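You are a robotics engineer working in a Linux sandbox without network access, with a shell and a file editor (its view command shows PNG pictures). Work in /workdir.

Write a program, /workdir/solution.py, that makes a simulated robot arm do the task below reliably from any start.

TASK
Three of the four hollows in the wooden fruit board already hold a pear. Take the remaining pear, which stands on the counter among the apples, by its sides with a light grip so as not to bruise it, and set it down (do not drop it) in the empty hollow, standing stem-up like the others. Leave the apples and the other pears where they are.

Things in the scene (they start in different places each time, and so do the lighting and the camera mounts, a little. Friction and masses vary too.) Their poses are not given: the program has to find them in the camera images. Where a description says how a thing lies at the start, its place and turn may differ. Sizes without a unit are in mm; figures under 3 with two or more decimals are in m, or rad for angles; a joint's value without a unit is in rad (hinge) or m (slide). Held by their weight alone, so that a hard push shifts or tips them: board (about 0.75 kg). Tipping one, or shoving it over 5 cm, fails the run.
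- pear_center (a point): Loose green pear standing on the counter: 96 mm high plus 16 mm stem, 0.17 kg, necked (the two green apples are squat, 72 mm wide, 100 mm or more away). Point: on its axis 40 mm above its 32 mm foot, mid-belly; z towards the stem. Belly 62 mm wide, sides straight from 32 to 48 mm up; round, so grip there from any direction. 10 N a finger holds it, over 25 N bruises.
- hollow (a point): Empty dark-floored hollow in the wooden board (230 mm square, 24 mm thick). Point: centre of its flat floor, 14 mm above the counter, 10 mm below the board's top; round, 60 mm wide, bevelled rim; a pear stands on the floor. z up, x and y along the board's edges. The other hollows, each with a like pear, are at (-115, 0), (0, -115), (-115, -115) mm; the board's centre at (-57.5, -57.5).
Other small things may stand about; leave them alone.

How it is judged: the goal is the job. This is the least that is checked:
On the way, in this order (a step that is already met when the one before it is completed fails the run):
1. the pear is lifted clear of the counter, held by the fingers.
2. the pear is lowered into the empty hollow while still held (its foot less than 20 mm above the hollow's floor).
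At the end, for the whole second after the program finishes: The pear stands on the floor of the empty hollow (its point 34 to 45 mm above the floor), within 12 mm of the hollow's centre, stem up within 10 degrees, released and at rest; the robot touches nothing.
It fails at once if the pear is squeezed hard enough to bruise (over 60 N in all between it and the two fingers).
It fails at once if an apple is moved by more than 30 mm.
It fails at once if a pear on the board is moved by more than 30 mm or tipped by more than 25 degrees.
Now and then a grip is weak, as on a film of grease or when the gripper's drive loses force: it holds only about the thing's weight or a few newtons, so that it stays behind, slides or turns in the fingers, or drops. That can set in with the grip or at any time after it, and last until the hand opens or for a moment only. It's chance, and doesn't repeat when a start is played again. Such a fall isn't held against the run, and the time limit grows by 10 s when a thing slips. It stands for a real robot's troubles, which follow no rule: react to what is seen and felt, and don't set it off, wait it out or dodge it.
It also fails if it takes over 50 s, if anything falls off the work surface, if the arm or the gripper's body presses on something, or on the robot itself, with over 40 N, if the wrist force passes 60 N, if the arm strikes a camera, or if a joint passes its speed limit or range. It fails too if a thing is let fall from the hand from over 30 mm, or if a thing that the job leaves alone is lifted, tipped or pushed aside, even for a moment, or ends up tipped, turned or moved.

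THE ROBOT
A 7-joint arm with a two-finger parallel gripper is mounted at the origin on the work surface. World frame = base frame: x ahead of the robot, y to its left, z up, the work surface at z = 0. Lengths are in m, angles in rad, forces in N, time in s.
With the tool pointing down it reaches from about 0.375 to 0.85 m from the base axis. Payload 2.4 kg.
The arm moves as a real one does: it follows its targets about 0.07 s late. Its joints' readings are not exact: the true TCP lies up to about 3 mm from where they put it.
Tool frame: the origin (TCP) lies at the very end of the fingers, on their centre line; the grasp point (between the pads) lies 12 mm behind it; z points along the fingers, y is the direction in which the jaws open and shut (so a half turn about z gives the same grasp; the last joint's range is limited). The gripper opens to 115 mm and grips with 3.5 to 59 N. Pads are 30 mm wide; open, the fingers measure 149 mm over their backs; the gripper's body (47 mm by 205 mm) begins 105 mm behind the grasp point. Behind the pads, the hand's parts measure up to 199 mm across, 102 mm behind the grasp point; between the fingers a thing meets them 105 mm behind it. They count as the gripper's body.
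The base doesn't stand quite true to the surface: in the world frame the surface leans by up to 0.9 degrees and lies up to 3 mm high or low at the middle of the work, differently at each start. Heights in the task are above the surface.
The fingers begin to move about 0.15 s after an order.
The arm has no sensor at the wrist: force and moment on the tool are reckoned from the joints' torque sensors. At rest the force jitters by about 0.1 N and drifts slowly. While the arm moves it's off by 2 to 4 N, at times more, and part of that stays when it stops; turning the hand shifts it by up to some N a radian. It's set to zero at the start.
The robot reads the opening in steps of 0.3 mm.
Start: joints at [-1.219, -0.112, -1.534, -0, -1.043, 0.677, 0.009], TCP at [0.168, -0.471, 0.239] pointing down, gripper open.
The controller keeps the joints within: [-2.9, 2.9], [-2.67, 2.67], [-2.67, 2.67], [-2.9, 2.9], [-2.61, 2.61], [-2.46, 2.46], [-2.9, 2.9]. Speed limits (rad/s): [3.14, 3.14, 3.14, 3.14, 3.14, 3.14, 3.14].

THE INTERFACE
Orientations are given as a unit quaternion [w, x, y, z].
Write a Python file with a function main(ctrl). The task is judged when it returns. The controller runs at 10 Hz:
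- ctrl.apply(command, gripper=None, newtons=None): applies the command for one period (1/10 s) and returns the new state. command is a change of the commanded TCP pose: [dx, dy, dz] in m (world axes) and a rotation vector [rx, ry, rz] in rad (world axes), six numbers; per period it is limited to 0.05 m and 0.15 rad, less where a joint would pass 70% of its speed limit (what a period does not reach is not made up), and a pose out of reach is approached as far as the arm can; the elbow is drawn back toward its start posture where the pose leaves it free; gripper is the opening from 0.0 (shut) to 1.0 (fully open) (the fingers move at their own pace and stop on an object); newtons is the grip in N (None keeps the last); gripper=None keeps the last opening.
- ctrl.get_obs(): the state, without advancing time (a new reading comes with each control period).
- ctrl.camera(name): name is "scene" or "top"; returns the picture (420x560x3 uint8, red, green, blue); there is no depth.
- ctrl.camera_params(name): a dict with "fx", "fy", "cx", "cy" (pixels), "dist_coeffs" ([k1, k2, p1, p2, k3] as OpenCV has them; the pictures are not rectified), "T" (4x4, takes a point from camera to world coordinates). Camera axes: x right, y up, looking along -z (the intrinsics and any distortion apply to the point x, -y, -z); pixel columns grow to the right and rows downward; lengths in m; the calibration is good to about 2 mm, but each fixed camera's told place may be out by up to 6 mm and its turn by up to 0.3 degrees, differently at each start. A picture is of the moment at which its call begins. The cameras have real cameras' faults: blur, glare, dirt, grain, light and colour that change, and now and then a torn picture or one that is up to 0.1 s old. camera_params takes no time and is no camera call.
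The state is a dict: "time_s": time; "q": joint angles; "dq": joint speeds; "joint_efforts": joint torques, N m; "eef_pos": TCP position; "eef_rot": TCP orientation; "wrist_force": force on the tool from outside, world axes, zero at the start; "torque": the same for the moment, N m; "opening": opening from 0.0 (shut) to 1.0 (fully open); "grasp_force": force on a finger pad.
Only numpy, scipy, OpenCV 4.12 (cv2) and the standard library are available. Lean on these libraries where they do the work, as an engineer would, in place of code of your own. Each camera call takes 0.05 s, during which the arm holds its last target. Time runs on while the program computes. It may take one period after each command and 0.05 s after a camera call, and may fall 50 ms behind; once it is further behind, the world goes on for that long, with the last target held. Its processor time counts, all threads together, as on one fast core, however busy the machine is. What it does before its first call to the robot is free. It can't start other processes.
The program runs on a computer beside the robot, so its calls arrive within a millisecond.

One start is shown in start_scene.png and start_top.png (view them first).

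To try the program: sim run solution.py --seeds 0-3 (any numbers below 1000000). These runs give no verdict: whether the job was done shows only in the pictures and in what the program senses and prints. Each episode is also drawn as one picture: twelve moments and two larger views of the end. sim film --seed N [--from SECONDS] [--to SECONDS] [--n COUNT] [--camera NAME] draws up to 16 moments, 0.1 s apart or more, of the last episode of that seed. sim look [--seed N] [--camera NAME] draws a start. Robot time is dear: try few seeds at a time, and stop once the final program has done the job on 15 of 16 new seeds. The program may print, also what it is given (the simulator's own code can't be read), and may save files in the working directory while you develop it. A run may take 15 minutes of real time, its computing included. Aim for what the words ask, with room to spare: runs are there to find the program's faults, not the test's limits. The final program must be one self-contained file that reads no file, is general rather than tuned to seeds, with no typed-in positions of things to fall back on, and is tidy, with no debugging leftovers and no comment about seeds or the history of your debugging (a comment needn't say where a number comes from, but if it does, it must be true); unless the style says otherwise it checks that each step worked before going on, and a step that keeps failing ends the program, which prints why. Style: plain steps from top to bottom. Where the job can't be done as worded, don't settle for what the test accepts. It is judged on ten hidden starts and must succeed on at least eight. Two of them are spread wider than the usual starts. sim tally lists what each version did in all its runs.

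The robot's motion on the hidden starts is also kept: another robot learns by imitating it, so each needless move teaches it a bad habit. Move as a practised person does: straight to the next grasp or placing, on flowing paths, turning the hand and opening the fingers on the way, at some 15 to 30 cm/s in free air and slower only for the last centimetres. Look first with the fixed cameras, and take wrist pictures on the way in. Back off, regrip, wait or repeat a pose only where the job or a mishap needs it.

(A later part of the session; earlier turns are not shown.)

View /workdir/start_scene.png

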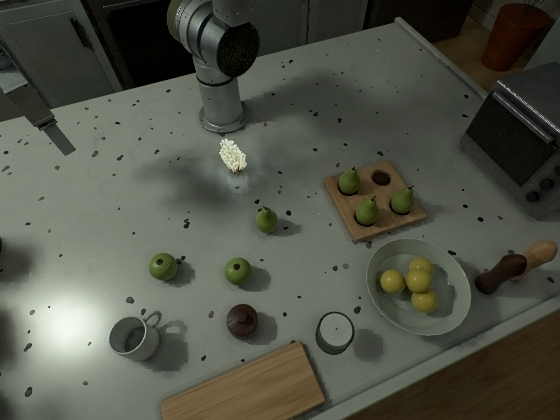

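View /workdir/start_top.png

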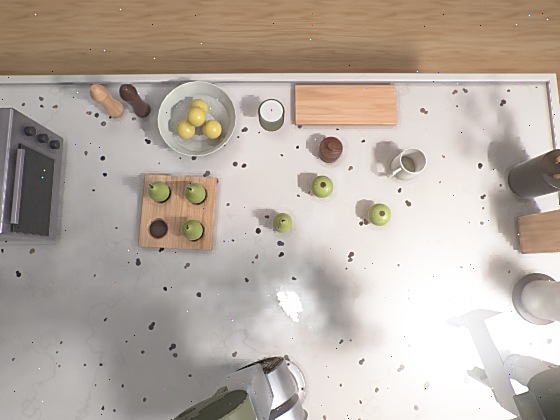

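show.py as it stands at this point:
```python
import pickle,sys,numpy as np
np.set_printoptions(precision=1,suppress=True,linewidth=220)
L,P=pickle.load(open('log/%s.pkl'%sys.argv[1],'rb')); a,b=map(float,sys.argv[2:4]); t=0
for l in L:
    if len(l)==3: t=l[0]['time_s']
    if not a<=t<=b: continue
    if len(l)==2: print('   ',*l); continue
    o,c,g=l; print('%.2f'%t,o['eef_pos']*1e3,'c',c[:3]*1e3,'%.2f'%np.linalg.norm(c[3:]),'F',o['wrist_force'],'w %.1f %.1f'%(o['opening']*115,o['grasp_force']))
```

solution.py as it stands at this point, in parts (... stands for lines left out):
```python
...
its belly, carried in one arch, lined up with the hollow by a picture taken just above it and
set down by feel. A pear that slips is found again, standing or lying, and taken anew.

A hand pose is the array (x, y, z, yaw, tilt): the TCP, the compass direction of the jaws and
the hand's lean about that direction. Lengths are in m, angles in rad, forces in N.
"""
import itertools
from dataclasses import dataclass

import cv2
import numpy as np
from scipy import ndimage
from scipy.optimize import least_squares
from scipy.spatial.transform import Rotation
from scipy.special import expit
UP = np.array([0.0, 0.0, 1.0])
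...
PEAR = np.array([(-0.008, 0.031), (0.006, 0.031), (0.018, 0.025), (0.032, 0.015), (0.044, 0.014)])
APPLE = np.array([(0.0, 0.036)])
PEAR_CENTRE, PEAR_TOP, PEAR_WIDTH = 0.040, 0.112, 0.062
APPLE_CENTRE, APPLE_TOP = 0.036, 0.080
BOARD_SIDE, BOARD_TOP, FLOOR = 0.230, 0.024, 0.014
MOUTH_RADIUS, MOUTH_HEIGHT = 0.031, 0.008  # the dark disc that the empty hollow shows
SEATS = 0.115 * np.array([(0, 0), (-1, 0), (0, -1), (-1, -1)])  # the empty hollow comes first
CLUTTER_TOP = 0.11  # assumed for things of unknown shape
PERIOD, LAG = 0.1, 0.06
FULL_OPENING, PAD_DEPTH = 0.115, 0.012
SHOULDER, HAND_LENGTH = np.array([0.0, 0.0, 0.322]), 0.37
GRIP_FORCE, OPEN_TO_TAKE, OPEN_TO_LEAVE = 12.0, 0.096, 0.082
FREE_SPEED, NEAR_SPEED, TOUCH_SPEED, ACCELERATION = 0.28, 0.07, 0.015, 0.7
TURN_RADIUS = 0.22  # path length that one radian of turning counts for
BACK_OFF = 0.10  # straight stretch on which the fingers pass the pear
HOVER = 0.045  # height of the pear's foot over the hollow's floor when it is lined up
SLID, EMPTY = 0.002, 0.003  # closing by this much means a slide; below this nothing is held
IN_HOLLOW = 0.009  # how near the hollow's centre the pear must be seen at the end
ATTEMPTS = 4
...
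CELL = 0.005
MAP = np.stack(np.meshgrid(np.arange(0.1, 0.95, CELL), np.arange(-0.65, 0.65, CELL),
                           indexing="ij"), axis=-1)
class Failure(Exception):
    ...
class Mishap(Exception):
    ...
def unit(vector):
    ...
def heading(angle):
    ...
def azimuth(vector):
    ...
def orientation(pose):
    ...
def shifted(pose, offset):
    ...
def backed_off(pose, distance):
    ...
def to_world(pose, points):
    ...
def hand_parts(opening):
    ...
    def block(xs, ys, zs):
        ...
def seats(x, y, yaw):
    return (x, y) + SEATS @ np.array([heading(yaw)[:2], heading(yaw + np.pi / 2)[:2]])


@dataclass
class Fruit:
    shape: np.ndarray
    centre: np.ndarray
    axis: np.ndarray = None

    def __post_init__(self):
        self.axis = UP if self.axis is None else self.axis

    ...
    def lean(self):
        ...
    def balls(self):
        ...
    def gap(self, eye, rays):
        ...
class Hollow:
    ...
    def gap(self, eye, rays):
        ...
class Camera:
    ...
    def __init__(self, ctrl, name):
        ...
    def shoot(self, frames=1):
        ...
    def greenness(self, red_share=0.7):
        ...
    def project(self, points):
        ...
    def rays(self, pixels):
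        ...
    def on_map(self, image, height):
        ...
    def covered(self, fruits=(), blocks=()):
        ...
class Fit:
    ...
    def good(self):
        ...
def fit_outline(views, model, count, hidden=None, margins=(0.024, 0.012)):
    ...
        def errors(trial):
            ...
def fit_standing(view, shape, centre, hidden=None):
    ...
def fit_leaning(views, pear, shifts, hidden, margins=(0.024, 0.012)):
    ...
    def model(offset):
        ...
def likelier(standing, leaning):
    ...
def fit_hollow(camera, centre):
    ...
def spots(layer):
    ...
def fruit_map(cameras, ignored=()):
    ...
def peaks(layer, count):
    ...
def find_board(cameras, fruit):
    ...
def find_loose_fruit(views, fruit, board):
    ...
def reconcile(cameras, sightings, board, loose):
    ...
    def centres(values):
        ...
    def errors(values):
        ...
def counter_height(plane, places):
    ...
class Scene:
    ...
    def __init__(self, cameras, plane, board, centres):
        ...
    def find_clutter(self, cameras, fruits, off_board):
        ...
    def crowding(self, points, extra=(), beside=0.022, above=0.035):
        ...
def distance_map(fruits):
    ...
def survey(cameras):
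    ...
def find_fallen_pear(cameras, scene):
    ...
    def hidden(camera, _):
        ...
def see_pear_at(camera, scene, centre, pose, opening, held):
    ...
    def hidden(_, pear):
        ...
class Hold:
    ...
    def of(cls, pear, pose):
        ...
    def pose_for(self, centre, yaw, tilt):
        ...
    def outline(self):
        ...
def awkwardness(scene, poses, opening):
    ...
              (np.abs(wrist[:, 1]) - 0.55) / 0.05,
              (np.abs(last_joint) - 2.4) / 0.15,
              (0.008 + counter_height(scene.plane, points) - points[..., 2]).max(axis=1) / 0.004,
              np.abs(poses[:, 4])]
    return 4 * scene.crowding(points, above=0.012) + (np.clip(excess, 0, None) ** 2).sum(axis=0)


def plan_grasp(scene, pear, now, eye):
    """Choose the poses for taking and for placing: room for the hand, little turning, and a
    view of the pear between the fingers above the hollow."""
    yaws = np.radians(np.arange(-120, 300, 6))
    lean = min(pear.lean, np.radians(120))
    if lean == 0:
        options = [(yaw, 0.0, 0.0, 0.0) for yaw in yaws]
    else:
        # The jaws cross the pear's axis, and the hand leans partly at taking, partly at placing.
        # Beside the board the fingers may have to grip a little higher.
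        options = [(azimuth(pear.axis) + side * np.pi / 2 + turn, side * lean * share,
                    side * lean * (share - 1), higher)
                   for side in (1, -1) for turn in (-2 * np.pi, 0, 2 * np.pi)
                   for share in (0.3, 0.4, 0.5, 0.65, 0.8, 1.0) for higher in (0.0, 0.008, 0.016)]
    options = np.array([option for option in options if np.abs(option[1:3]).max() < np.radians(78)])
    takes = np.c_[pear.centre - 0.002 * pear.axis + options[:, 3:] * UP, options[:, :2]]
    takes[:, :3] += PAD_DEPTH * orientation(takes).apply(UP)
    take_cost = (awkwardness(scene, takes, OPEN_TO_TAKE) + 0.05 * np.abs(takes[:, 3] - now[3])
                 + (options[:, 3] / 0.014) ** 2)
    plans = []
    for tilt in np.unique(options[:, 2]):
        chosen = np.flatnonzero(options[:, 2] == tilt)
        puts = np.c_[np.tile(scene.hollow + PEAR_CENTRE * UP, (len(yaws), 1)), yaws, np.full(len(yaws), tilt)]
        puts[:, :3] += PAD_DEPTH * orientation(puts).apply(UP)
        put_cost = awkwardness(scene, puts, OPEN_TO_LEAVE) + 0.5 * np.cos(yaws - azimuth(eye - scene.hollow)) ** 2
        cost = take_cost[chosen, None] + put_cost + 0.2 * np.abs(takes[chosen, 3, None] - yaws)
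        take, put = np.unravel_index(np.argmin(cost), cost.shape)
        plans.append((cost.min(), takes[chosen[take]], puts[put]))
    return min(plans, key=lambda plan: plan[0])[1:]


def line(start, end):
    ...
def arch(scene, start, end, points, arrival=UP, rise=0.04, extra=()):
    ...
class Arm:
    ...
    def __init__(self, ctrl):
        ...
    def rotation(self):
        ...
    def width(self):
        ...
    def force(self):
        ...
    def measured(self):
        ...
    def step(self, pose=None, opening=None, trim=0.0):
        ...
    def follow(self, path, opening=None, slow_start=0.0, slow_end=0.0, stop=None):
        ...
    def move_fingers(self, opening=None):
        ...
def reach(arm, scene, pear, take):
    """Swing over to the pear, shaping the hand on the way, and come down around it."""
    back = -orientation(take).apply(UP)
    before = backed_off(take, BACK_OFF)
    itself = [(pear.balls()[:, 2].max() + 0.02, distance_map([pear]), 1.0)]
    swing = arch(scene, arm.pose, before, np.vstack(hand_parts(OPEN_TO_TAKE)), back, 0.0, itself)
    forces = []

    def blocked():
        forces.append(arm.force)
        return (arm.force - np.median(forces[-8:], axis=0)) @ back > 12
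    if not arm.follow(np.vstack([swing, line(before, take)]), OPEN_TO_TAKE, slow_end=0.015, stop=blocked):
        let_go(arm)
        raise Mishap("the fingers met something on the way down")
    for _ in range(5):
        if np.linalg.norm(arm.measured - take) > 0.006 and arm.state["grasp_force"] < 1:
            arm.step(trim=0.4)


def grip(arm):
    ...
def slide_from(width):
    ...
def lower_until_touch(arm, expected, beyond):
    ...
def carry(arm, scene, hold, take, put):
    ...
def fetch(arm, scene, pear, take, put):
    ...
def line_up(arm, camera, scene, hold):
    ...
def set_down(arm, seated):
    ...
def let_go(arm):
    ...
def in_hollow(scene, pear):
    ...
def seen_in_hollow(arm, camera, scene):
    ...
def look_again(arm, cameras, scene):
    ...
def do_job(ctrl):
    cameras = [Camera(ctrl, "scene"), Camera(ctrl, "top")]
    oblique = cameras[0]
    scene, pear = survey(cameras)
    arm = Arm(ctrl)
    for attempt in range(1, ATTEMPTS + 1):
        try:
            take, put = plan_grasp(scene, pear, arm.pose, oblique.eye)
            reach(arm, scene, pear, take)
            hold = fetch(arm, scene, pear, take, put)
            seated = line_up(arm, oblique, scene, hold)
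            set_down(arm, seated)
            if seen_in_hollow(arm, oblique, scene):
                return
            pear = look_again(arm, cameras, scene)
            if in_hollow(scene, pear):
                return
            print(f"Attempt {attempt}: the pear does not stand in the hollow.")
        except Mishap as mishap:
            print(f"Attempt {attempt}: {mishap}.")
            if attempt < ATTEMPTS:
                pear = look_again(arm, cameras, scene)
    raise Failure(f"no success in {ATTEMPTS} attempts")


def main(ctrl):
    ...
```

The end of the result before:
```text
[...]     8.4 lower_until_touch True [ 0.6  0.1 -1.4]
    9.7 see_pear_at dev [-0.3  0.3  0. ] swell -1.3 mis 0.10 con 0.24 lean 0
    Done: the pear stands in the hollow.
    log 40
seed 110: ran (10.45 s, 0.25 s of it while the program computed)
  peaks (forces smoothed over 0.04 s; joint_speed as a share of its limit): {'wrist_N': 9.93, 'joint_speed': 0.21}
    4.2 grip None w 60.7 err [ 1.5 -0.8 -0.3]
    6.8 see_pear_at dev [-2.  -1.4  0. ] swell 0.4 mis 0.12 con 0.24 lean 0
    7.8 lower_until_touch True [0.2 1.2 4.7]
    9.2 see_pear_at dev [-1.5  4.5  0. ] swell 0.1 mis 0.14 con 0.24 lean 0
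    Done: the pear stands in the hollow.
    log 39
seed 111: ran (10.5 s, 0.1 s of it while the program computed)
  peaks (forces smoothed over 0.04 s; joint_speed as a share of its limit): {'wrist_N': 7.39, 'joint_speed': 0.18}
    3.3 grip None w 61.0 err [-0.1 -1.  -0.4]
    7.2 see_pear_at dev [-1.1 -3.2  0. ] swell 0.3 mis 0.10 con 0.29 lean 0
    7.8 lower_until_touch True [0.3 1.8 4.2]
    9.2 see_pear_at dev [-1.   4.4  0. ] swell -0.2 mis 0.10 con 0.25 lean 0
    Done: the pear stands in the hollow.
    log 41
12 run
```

```bash
cd /workdir; python3 -c "
import cv2,numpy as np
im=cv2.imread('pics/film_51_14.png')
cv2.imwrite('pics/z.png',cv2.resize(np.hstack([im[780:880,205:305],im[895:995,925:1025]]),None,fx=6,fy=6,interpolation=cv2.INTER_CUBIC))"; python3 show.py 39 6.7 8.2; python3 show.py 41 7.1 8.2
```

View /workdir/pics/z.png

```text
6.75 [524.3 397.2  78.8] c [ 0.  -0.1  0.5] 0.00 F [ 1.5  0.8 -0.8] w 60.7 12.0
    see_pear_at dev [-2.  -1.4  0. ] swell 0.4 mis 0.12 con 0.24 lean 0
6.90 [524.7 397.7  78.4] c [ 0.4  0.2 -4. ] 0.00 F [0.9 1.4 0.1] w 60.7 12.0
7.00 [526.2 398.5  73.6] c [ 0.7  0.5 -8. ] 0.00 F [ 0.2  3.1 -0.4] w 60.7 12.0
7.10 [525.8 398.1  62.8] c [  0.9   0.6 -10.1] 0.00 F [ 0.   1.9 -1.4] w 60.7 12.0
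7.20 [525.1 397.5  51.2] c [ 0.   0.  -6.6] 0.00 F [ 0.3  0.3 -2.5] w 60.7 12.0
7.30 [524.6 397.1  45.4] c [ 0.   0.  -4.3] 0.00 F [ 0.5 -1.2 -1.7] w 60.7 12.0
7.40 [526.3 398.2  43.4] c [ 0.   0.  -2.8] 0.00 F [ 0.4  0.2 -1.2] w 60.7 12.0
7.50 [526.3 398.2  41.7] c [-0.1 -0.3 -1.1] 0.00 F [ 1.4  0.9 -1.5] w 60.7 12.0
7.60 [525.9 397.9  40.7] c [-0.1 -0.3 -1.1] 0.00 F [ 0.3  0.6 -0.6] w 60.7 12.0
7.70 [525.9 398.   40.1] c [-0.  -0.2 -1.2] 0.00 F [-1.   0.7  2. ] w 60.7 12.0
7.80 [526. 398.  40.] c [-0.  -0.3 -1.4] 0.00 F [-1.5 -0.5  8.4] w 60.7 11.9
    lower_until_touch True [0.2 1.2 4.7]
7.90 [526. 398.  40.] c [-0.  -0.3  1.1] 0.00 F [-1.9 -0.8 11. ] w 60.7 11.8
8.00 [526.5 398.3  39.1] c [0. 0. 0.] 0.00 F [1.2 1.4 1.8] w 63.3 0.0
8.10 [525.6 397.6  37.9] c [0. 0. 0.] 0.00 F [ 0.4  0.4 -0.1] w 74.2 0.0
8.20 [526.  398.   38.5] c [0. 0. 0.] 0.00 F [ 1.9 -0.5  1.2] w 80.9 0.0
7.10 [555.8 367.3  78. ] c [ 0.1 -0.   1.1] 0.00 F [ 0.1 -0.7 -1. ] w 60.7 12.0
    see_pear_at dev [-1.1 -3.2  0. ] swell 0.3 mis 0.10 con 0.29 lean 0
7.25 [555.6 367.5  77.2] c [ 0.2  0.6 -4. ] 0.00 F [-0.6 -1.5 -0.7] w 60.7 12.0
7.35 [557.1 369.4  73.1] c [ 0.4  1.2 -8. ] 0.00 F [-0.4 -0.  -0.2] w 60.7 12.0
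7.45 [556.2 369.9  62.3] c [  0.5   1.5 -10.1] 0.00 F [-0.5 -0.8  0.2] w 60.7 12.0
7.55 [554.7 370.   50.3] c [ 0.   0.1 -6.6] 0.00 F [ 1.1  1.6 -2.1] w 60.7 12.0
7.65 [554.3 369.5  44.4] c [ 0.   0.  -4.3] 0.00 F [-1.1 -0.1 -0.7] w 60.7 12.0
7.75 [555.9 370.8  42.5] c [ 0.   0.  -2.8] 0.00 F [ 0.3 -1.2  0.8] w 60.7 12.0
7.85 [556.  370.8  41. ] c [-0.  -0.4 -0.5] 0.00 F [-0.6 -0.4  4.4] w 60.7 12.0
    lower_until_touch True [0.3 1.8 4.2]
7.95 [556.1 370.8  41. ] c [-0.1 -0.4 -2.8] 0.00 F [-1.4 -1.9  6.3] w 60.7 12.0
8.05 [556.9 371.4  39.8] c [0. 0. 0.] 0.00 F [0.6 0.2 3. ] w 63.6 0.0
8.15 [555.3 370.2  37.4] c [0. 0. 0.] 0.00 F [-1.3 -0.5  2. ] w 74.2 0.0
```

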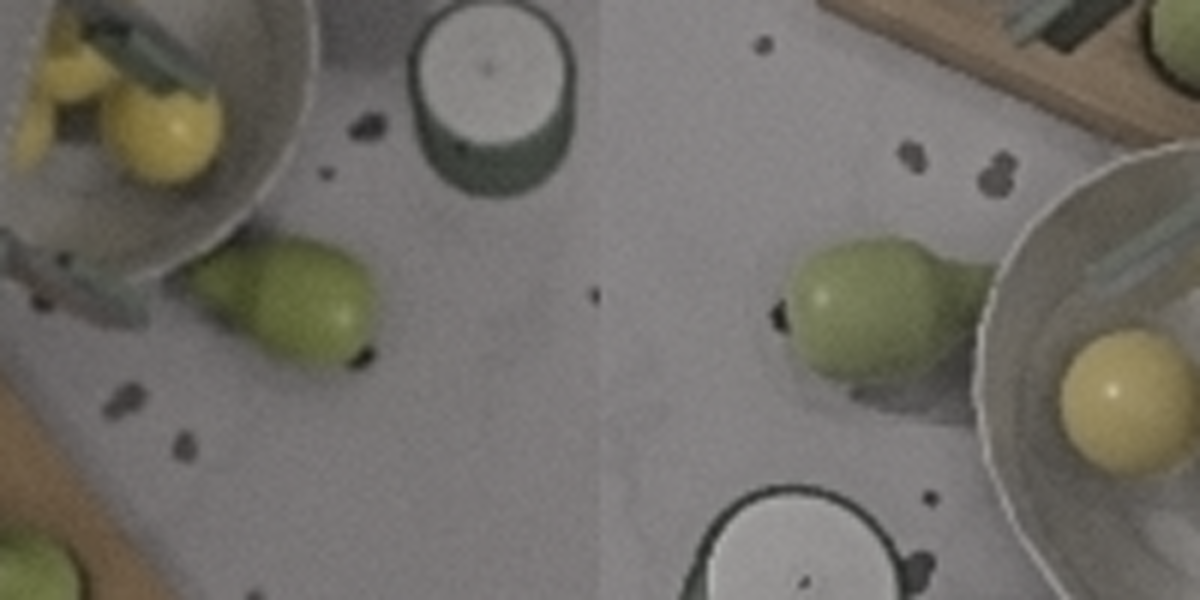

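```bash
cd /workdir; python3 - <<'E'
s=open('solution.py').read()
def rep(a,b):
    global s
    assert a in s,a
    s=s.replace(a,b)
rep("def plan_grasp(scene, pear, now, eye):","def plan_grasp(scene, pear, now, eye, tried):")
rep('''    view of the pear between the fingers above the hollow."""''','''    view of the pear between the fingers above the hollow. Grasps already tried are avoided."""''')
rep("(0.3, 0.4, 0.5, 0.65, 0.8, 1.0) for higher","(0, 0.15, 0.3, 0.4, 0.5, 0.65, 0.8, 1) for higher")
rep('''/ 0.014) ** 2)
''','''/ 0.014) ** 2)
    for failed in tried:
        take_cost += 5 * np.exp(-(((takes - failed) / (0.01, 0.01, 0.01, 0.3, 0.12)) ** 2).sum(axis=1))
''')
rep('''        return (arm.force - np.median(forces[-8:], axis=0)) @ back > 12
    if not arm.follow(np.vstack([swing, line(before, take)]), OPEN_TO_TAKE, slow_end=0.015, stop=blocked):
''','''        return (arm.force - np.median(forces[-8:], axis=0)) @ back > 12
    cramped = pear.lean > 0 or scene.crowding(to_world(take, hand)) > 0.3
    path = np.vstack([swing, line(before, take)])
    if not arm.follow(path, OPEN_TO_TAKE, slow_end=0.08 if cramped else 0.015, stop=blocked):
''')
rep('''    swing = arch(scene, arm.pose, before, np.vstack(hand_parts(OPEN_TO_TAKE)), back, 0.0, itself)
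''','''    hand = np.vstack(hand_parts(OPEN_TO_TAKE))
    swing = arch(scene, arm.pose, before, hand, arrival=back, rise=0.0, extra=itself)
''')
rep("cramped = pear.lean > 0 or scene.crowding(to_world(take, hand)) > 0.3","cramped = pear.lean > 0 or scene.crowding(to_world(take, hand), above=0.012) > 0.3")
rep("    arm = Arm(ctrl)\n","    arm, tried = Arm(ctrl), []\n")
rep("oblique.eye)\n","oblique.eye, tried)\n            tried.append(take)\n")
rep('''    axis: np.ndarray = None

    def __post_init__(self):
        self.axis = UP if self.axis is None else self.axis
''','''    axis: np.ndarray = field(default_factory=UP.copy)
''')
rep("import dataclass\n","import dataclass, field\n")
open('solution.py','w').write(s)
E
awk 'length>110{print FNR": "length}' solution.py; python3 -m pyflakes solution.py; sed -n '1,60p;385,760p' solution.py
```

```text
510: 114
"""Move the loose pear from the counter into the empty hollow of the fruit board.

Both fixed cameras locate the fruit and the board by fitting outlines. The pear is gripped by
its belly, carried in one arch, lined up with the hollow by a picture taken just above it and
set down by feel. A pear that slips is found again, standing or lying, and taken anew.

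A hand pose is the array (x, y, z, yaw, tilt): the TCP, the compass direction of the jaws and
the hand's lean about that direction. Lengths are in m, angles in rad, forces in N.
"""
import itertools
from dataclasses import dataclass, field

import cv2
import numpy as np
from scipy import ndimage
from scipy.optimize import least_squares
from scipy.spatial.transform import Rotation
from scipy.special import expit

UP = np.array([0.0, 0.0, 1.0])

# Fruit as stacks of balls: (height above the fruit's centre, radius).
PEAR = np.array([(-0.008, 0.031), (0.006, 0.031), (0.018, 0.025), (0.032, 0.015), (0.044, 0.014)])
APPLE = np.array([(0.0, 0.036)])
PEAR_CENTRE, PEAR_TOP, PEAR_WIDTH = 0.040, 0.112, 0.062
APPLE_CENTRE, APPLE_TOP = 0.036, 0.080
BOARD_SIDE, BOARD_TOP, FLOOR = 0.230, 0.024, 0.014
MOUTH_RADIUS, MOUTH_HEIGHT = 0.031, 0.008  # the dark disc that the empty hollow shows
SEATS = 0.115 * np.array([(0, 0), (-1, 0), (0, -1), (-1, -1)])  # the empty hollow comes first
CLUTTER_TOP = 0.11  # assumed for things of unknown shape

PERIOD, LAG = 0.1, 0.06
FULL_OPENING, PAD_DEPTH = 0.115, 0.012
SHOULDER, HAND_LENGTH = np.array([0.0, 0.0, 0.322]), 0.37
GRIP_FORCE, OPEN_TO_TAKE, OPEN_TO_LEAVE = 12.0, 0.096, 0.082
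FREE_SPEED, NEAR_SPEED, TOUCH_SPEED, ACCELERATION = 0.28, 0.07, 0.015, 0.7
TURN_RADIUS = 0.22  # path length that one radian of turning counts for
BACK_OFF = 0.10  # straight stretch on which the fingers pass the pear
HOVER = 0.045  # height of the pear's foot over the hollow's floor when it is lined up
SLID, EMPTY = 0.002, 0.003  # closing by this much means a slide; below this nothing is held
IN_HOLLOW = 0.009  # how near the hollow's centre the pear must be seen at the end
ATTEMPTS = 4

# Map of the counter: rows along x, columns along y.
CELL = 0.005
MAP = np.stack(np.meshgrid(np.arange(0.1, 0.95, CELL), np.arange(-0.65, 0.65, CELL),
                           indexing="ij"), axis=-1)


class Failure(Exception):
    """The job cannot go on."""


class Mishap(Exception):
    """This attempt went wrong; the hand is empty and the pear has to be found again."""


# ---------------------------------------------------------------- geometry

def unit(vector):


def survey(cameras):
    """Find the board and the fruit. Returns the scene and the loose pear."""
    for _ in range(3):
        for camera in cameras:
            camera.shoot(3)
        views = [(camera, camera.greenness()) for camera in cameras]
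        fruit = fruit_map(cameras)
        board = find_board(cameras, fruit)
        loose = find_loose_fruit(views, fruit, board)
        if loose is None:
            continue
        hollow, *places = seats(*board)
        fruits = [Fruit(PEAR, np.r_[place, FLOOR + PEAR_CENTRE]) for place in places] + loose
        sightings = [[fit_hollow(view[0], np.r_[hollow, FLOOR])]
                     + [fit_standing(view, fruit.shape, fruit.centre) for fruit in fruits]
                     for view in views]
        if all(first.good or second.good for first, second in zip(*sightings)):
            plane, board, centres = reconcile(cameras, sightings, board, loose)
            return Scene(cameras, plane, board, centres), Fruit(PEAR, centres[4])
    raise Failure("cannot make out the board, the pear and the two apples")


def find_fallen_pear(cameras, scene):
    """The loose pear in whatever attitude it has come to rest, or None."""
    for camera in cameras:
        camera.shoot(3)
    views = [(camera, camera.greenness()) for camera in cameras]
    masks = {camera: camera.covered(scene.fruits) for camera in cameras}
    centre = np.r_[peaks(fruit_map(cameras, scene.fruits), 1)[0], PEAR_CENTRE]

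    def hidden(camera, _):
        return masks[camera]
    standing = fit_outline(views, lambda offset: Fruit(PEAR, centre + offset), 3, hidden, (0.03, 0.016))
    guesses = [standing.thing] + [Fruit(PEAR, centre, heading(angle)) for angle in np.arange(4) * np.pi / 2]
    fits = [fit_leaning(views, guess, 3, hidden, (0.03, 0.016)) for guess in guesses]
    # Seen from above, a standing pear has much the outline of one on its stem, which cannot be.
    fits = [fit for fit in fits if fit.thing.lean < np.radians(130)]
    best = likelier(standing, min(fits, key=lambda fit: fit.misfit, default=standing))
    return best.thing if best.good else None


def see_pear_at(camera, scene, centre, pose, opening, held):
    """Fit the more or less upright pear near `centre` in a new picture, looking past the hand."""
    camera.shoot()
    view = camera, camera.greenness()
    hand = [to_world(pose, part) for part in hand_parts(opening)]

    def hidden(_, pear):
        moved = (pear.centre - centre) * held
        return camera.covered(scene.fruits, [part + moved for part in hand])
    standing = fit_standing(view, PEAR, centre, hidden)
    return likelier(standing, fit_leaning([view], standing.thing, 2, hidden, (0.012,)))


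# ---------------------------------------------------------------- planning

@dataclass
class Hold:
    """The pear's centre and axis in the tool frame."""
    centre: np.ndarray
    axis: np.ndarray

    @classmethod
    def of(cls, pear, pose):
        inverse = orientation(pose).inv()
        return cls(inverse.apply(pear.centre - pose[:3]), inverse.apply(pear.axis))

    def pose_for(self, centre, yaw, tilt):
        """The pose that brings the pear's centre to this place."""
        pose = np.r_[centre, yaw, tilt]
        return shifted(pose, -orientation(pose).apply(self.centre))

    def outline(self):
        across = np.linalg.svd(self.axis[None])[2][1:]
        ring = np.array([heading(angle)[:2] for angle in np.arange(8) * np.pi / 4]) @ across
        return np.vstack([self.centre + height * self.axis + radius * ring
                          for height, radius in ((-PEAR_CENTRE, 0.02), (-0.01, 0.031), (0.056, 0.012))])


def awkwardness(scene, poses, opening):
    """Cost of poses that crowd something, lean the hand far, stretch or fold the arm, wind up
    its last joint or take the wrist off the map."""
    back = -orientation(poses).apply(UP)
    wrist = poses[:, :3] + HAND_LENGTH * back
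    underside = [wrist + 0.1 * heading(angle) - 0.06 * UP for angle in np.arange(8) * np.pi / 4]
    underside += [wrist - distance * back - 0.05 * UP for distance in (0.0, 0.07, 0.14)]
    points = np.hstack([to_world(poses, np.vstack(hand_parts(opening))), np.stack(underside, axis=1)])
    last_joint = np.arctan2(wrist[:, 1], wrist[:, 0]) + np.pi / 2 - poses[:, 3]
    excess = [(np.linalg.norm(wrist + BACK_OFF * back - SHOULDER, axis=1) - 0.85) / 0.025,
              (0.35 - np.hypot(wrist[:, 0], wrist[:, 1])) / 0.05,
              (np.abs(wrist[:, 1]) - 0.55) / 0.05,
              (np.abs(last_joint) - 2.4) / 0.15,
              (0.008 + counter_height(scene.plane, points) - points[..., 2]).max(axis=1) / 0.004,
              np.abs(poses[:, 4])]
    return 4 * scene.crowding(points, above=0.012) + (np.clip(excess, 0, None) ** 2).sum(axis=0)


def plan_grasp(scene, pear, now, eye, tried):
    """Choose the poses for taking and for placing: room for the hand, little turning, and a
    view of the pear between the fingers above the hollow. Grasps already tried are avoided."""
    yaws = np.radians(np.arange(-120, 300, 6))
    lean = min(pear.lean, np.radians(120))
    if lean == 0:
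        options = [(yaw, 0.0, 0.0, 0.0) for yaw in yaws]
    else:
        # The jaws cross the pear's axis, and the hand leans partly at taking, partly at placing.
        # Beside the board the fingers may have to grip a little higher.
        options = [(azimuth(pear.axis) + side * np.pi / 2 + turn, side * lean * share,
                    side * lean * (share - 1), higher)
                   for side in (1, -1) for turn in (-2 * np.pi, 0, 2 * np.pi)
                   for share in (0, 0.15, 0.3, 0.4, 0.5, 0.65, 0.8, 1) for higher in (0.0, 0.008, 0.016)]
    options = np.array([option for option in options if np.abs(option[1:3]).max() < np.radians(78)])
    takes = np.c_[pear.centre - 0.002 * pear.axis + options[:, 3:] * UP, options[:, :2]]
    takes[:, :3] += PAD_DEPTH * orientation(takes).apply(UP)
    take_cost = (awkwardness(scene, takes, OPEN_TO_TAKE) + 0.05 * np.abs(takes[:, 3] - now[3])
                 + (options[:, 3] / 0.014) ** 2)
    for failed in tried:
        take_cost += 5 * np.exp(-(((takes - failed) / (0.01, 0.01, 0.01, 0.3, 0.12)) ** 2).sum(axis=1))
    plans = []
    for tilt in np.unique(options[:, 2]):
        chosen = np.flatnonzero(options[:, 2] == tilt)
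        puts = np.c_[np.tile(scene.hollow + PEAR_CENTRE * UP, (len(yaws), 1)), yaws, np.full(len(yaws), tilt)]
        puts[:, :3] += PAD_DEPTH * orientation(puts).apply(UP)
        put_cost = awkwardness(scene, puts, OPEN_TO_LEAVE) + 0.5 * np.cos(yaws - azimuth(eye - scene.hollow)) ** 2
        cost = take_cost[chosen, None] + put_cost + 0.2 * np.abs(takes[chosen, 3, None] - yaws)
        take, put = np.unravel_index(np.argmin(cost), cost.shape)
        plans.append((cost.min(), takes[chosen[take]], puts[put]))
    return min(plans, key=lambda plan: plan[0])[1:]


def line(start, end):
    return np.linspace(start, end, 20)


def arch(scene, start, end, points, arrival=UP, rise=0.04, extra=()):
    """The shortest smooth curve on which the points of the tool frame stay clear of everything.

    It leaves upwards, unless `rise` is zero and there is no need to, and ends against `arrival`.
    """
    share = np.linspace(0, 1, 41)[:, None]
    blend = share ** 2 * (3 - 2 * share)
    direct = start + blend * (end - start)
    radii = np.hypot(direct[:, 0], direct[:, 1])
    swerve = (min(0.38, radii[0], radii[-1]) - radii.min()).clip(0)
    direct[:, :2] += swerve * 4 * blend * (1 - blend) * direct[:, :2] / radii[:, None]
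    outline = to_world(direct, points)
    best = None
    for first, second in itertools.product(rise + 0.04 * np.arange(6), 0.04 * np.arange(2, 7)):
        bow = 3 * share * (1 - share) * ((1 - share) * first * UP + share * second * arrival)
        length = np.linalg.norm(np.diff(direct[:, :3] + bow, axis=0), axis=1).sum()
        cost = length + scene.crowding((outline + bow[:, None])[::2], extra).sum()
        if best is None or cost < best[0]:
            best = cost, bow
    direct[:, :3] += best[1]
    return direct


# ---------------------------------------------------------------- moving

class Arm:
    """Follows paths of poses and keeps track of the pose that is commanded."""

    def __init__(self, ctrl):
        self.ctrl, self.state = ctrl, ctrl.get_obs()
        self.pose = np.r_[self.state["eef_pos"], azimuth(self.rotation.apply((0, 1, 0))), 0.0]
        # What the controller holds; it is not told, so it is estimated from the arm's response.
        self.target, self.target_rotation = self.pose[:3].copy(), orientation(self.pose)

    @property
    def rotation(self):
        return Rotation.from_quat(np.roll(self.state["eef_rot"], -1))

    @property
    def width(self):
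        return self.state["opening"] * FULL_OPENING

    @property
    def force(self):
        return np.array(self.state["wrist_force"])

    @property
    def measured(self):
        return np.r_[self.state["eef_pos"], self.pose[3:]]

    def step(self, pose=None, opening=None, trim=0.0):
        pose = self.pose if pose is None else pose
        rotation = orientation(pose)
        move, turn = pose[:3] - self.target, (rotation * self.target_rotation.inv()).as_rotvec()
        gripper = None if opening is None else opening / FULL_OPENING
        self.state = self.ctrl.apply(np.r_[move, turn], gripper, GRIP_FORCE)
        behind = LAG / PERIOD
        self.pose = pose
        self.target = pose[:3] + trim * (self.state["eef_pos"] - pose[:3] + behind * move)
        twist = (self.rotation * rotation.inv()).as_rotvec() + behind * turn
        self.target_rotation = Rotation.from_rotvec(trim * twist) * rotation

    def follow(self, path, opening=None, slow_start=0.0, slow_end=0.0, stop=None):
        """Run along a path at an even pace. Returns False if `stop` cut it short."""
        weighted = path * (1, 1, 1, TURN_RADIUS, TURN_RADIUS)
        steps = np.linalg.norm(np.diff(weighted, axis=0), axis=1)
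        marks = np.r_[0, np.cumsum(steps + 1e-9)]
        along = np.linspace(0, marks[-1], 200)
        points = np.stack([np.interp(along, marks, column) for column in weighted.T], axis=1)
        tangent = ndimage.gaussian_filter1d(np.gradient(points, along, axis=0), 3, axis=0)
        bend = np.linalg.norm(np.gradient(tangent, along, axis=0), axis=1)
        limit = np.minimum(FREE_SPEED, np.sqrt(1.5 * ACCELERATION / (bend + 1e-6)))
        limit[(along < slow_start) | (along > along[-1] - slow_end)] = NEAR_SPEED
        limit[[0, -1]] = 0
        speed = np.sqrt((limit ** 2 + 2 * ACCELERATION * np.abs(along[:, None] - along)).min(axis=1))
        times = np.r_[0, np.cumsum(2 * np.diff(along) / (speed[1:] + speed[:-1]))]
        count = int(np.ceil(times[-1] / PERIOD))
        for moment in np.linspace(0, times[-1], count + 1)[1:]:
            place = np.interp(moment, times, along)
            pose = np.array([np.interp(place, marks, column) for column in path.T])
            self.step(pose, opening, trim=0.2 if place > 0.04 else 0.0)
            if stop and stop():
                return False
        return True

    def move_fingers(self, opening=None):
        """Order an opening, if one is given, and wait until the fingers stand still."""
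        self.step(opening=opening)
        self.step()
        for _ in range(12):
            before = self.width
            self.step()
            gripping = self.state["grasp_force"] > 0.9 * GRIP_FORCE
            if abs(self.width - before) < (0.004 if opening else 0.0005) or (opening == 0 and gripping):
                break


# ---------------------------------------------------------------- the steps of the job

def reach(arm, scene, pear, take):
    """Swing over to the pear, shaping the hand on the way, and come down around it."""
    back = -orientation(take).apply(UP)
    before = backed_off(take, BACK_OFF)
    itself = [(pear.balls()[:, 2].max() + 0.02, distance_map([pear]), 1.0)]
    hand = np.vstack(hand_parts(OPEN_TO_TAKE))
    swing = arch(scene, arm.pose, before, hand, arrival=back, rise=0.0, extra=itself)
    forces = []

    def blocked():
        forces.append(arm.force)
        return (arm.force - np.median(forces[-8:], axis=0)) @ back > 12
    cramped = pear.lean > 0 or scene.crowding(to_world(take, hand), above=0.012) > 0.3
    path = np.vstack([swing, line(before, take)])
    if not arm.follow(path, OPEN_TO_TAKE, slow_end=0.08 if cramped else 0.015, stop=blocked):
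        let_go(arm)
        raise Mishap("the fingers met something on the way down")
    for _ in range(5):
        if np.linalg.norm(arm.measured - take) > 0.006 and arm.state["grasp_force"] < 1:
            arm.step(trim=0.4)


def grip(arm):
    """Close on the belly, and once more if the fingers do not press."""
    for _ in range(2):
        arm.move_fingers(0.0)
        if abs(arm.width - PEAR_WIDTH) > 0.008:
            break
        if arm.state["grasp_force"] > 0.7 * GRIP_FORCE:
            return
        arm.move_fingers(OPEN_TO_LEAVE)
    let_go(arm)
    raise Mishap("the fingers did not get a firm grip on the belly")


def slide_from(width):
    """How far the pear has slid down when the finger tips close to this width on it."""
    return np.interp(width, (0.020, 0.036, 0.052, 0.060), (0.068, 0.048, 0.034, 0.024))


def lower_until_touch(arm, expected, beyond):
    """Go down until the pear bears on something level, at most `beyond` past the expected pose.

    A push from the side means that it is on the hollow's rim, and the hand gives way to it.
    """
    start, width, aim, forces, nudges = arm.pose, arm.width, expected[:2], [arm.force], 0
    while arm.pose[2] > expected[2] - beyond and arm.width > EMPTY:
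        left = arm.pose[2] - expected[2]
        fastest = min(0.04 * len(forces), 0.15) if arm.width > width - SLID else TOUCH_SPEED
        pose = shifted(arm.pose, -np.clip(3.5 * (left - 0.004), TOUCH_SPEED, fastest) * PERIOD * UP)
        share = np.clip(2 * (start[2] - pose[2]) / max(start[2] - expected[2], 0.01), 0, 1)
        pose[:2] = start[:2] + share * (aim - start[:2])
        arm.step(pose, trim=0.25 * (left < 0.012))
        push = arm.force - np.median(forces, axis=0)
        while push[2] > 4.5:
            if nudges == 4 or np.linalg.norm(push[:2]) < max(2.5, 0.35 * push[2]):
                arm.pose = np.r_[arm.pose[:2], arm.measured[2] - 0.0005, arm.pose[3:]]
                return True
            nudge = 0.0015 * unit(push[:2])
            aim, nudges = aim + nudge, nudges + 1
            arm.step(shifted(arm.pose, np.r_[nudge, 0]))
            push = arm.force - np.median(forces, axis=0)
        forces.append(arm.force)
    return False


def carry(arm, scene, hold, take, put):
    """Lift the pear and carry it to just above the hollow, feeling for a slide all the way.

    Returns False if it slid at the outset; it is then back on its place, still between the fingers.
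    """
    while arm.width > EMPTY:
        hover = hold.pose_for(scene.hollow + (PEAR_CENTRE + HOVER) * UP, *put[3:])
        raised = shifted(arm.pose, 0.04 * UP)
        if np.linalg.norm(hover[:2] - arm.pose[:2]) < 0.03 and np.allclose(hover[3:], arm.pose[3:], atol=0.3):
            path = line(arm.pose, hover)
        else:
            points = np.vstack([*hand_parts(PEAR_WIDTH), hold.outline()])
            path = np.vstack([line(arm.pose, raised), arch(scene, raised, hover, points)])
        least = min(arm.width, PEAR_WIDTH - 0.001) - SLID
        if arm.follow(path, slow_start=0.008, slow_end=0.006, stop=lambda: arm.width < least):
            return True
        arm.move_fingers()
        print("The pear slid in the fingers.")
        if np.linalg.norm(arm.pose[:2] - take[:2]) < 0.03:
            lower_until_touch(arm, shifted(take, slide_from(arm.width) * UP), 0.03)
            return False
        hold.centre = -PAD_DEPTH * UP - slide_from(arm.width) * hold.axis
    raise Mishap("the pear fell from the fingers")


def fetch(arm, scene, pear, take, put):
    """Grip the pear and bring it over the hollow; grip it anew if it stays behind."""
    for tries_left in (2, 1, 0):
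        grip(arm)
        hold = Hold.of(pear, arm.measured)
        if carry(arm, scene, hold, take, put):
            return hold
        if not tries_left or pear.lean > 0 or arm.width < EMPTY:
            break
        arm.move_fingers(OPEN_TO_TAKE)
        above = np.r_[take[:2], arm.pose[2] - 0.01, take[3:]]
        arm.follow(np.vstack([line(arm.pose, above), line(above, take)]), slow_end=0.015)
    let_go(arm)
    raise Mishap("the pear stayed behind")


def line_up(arm, camera, scene, hold):
    """The pose in which the pear will stand in the hollow, judged from a picture of it."""
    arm.step()
    pose = arm.measured
    expected = to_world(pose, hold.centre[None])[0]
    fits = (see_pear_at(camera, scene, expected, pose, arm.width, held=True) for _ in range(2))
    pear = next((fit.thing for fit in fits if fit.good), None)
    if pear is None:
        print("The held pear is hard to see; placing it as it was gripped.")
        pear = Fruit(PEAR, expected)

    # A pear that seems much too near the camera has in truth slid down.
    sight = (pear.centre - camera.eye) / np.linalg.norm((pear.centre - camera.eye)[:2])
    nearer = (expected - pear.centre)[:2] @ sight[:2]
    if nearer > 0.008:
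        pear.centre = pear.centre + nearer * sight

    # A pear that has turned between the pads is righted by leaning the hand.
    hold = Hold.of(pear, pose)
    turned = np.arcsin(np.cross(UP, pear.axis) @ heading(pose[3]))
    tilt = pose[4] - turned.clip(-0.5, 0.5)
    if tilt != pose[4]:
        arm.follow(line(arm.pose, hold.pose_for(pear.centre, pose[3], tilt)))
    return hold.pose_for(scene.hollow + PEAR_CENTRE * UP, pose[3], tilt)


def set_down(arm, seated):
    """Lower the pear on to the hollow's floor and leave it there."""
    touched = lower_until_touch(arm, seated, 0.015)
    held = arm.width > 0.015
    let_go(arm)
    if not held:
        raise Mishap("the pear fell while it was being lowered")
    if not touched:
```

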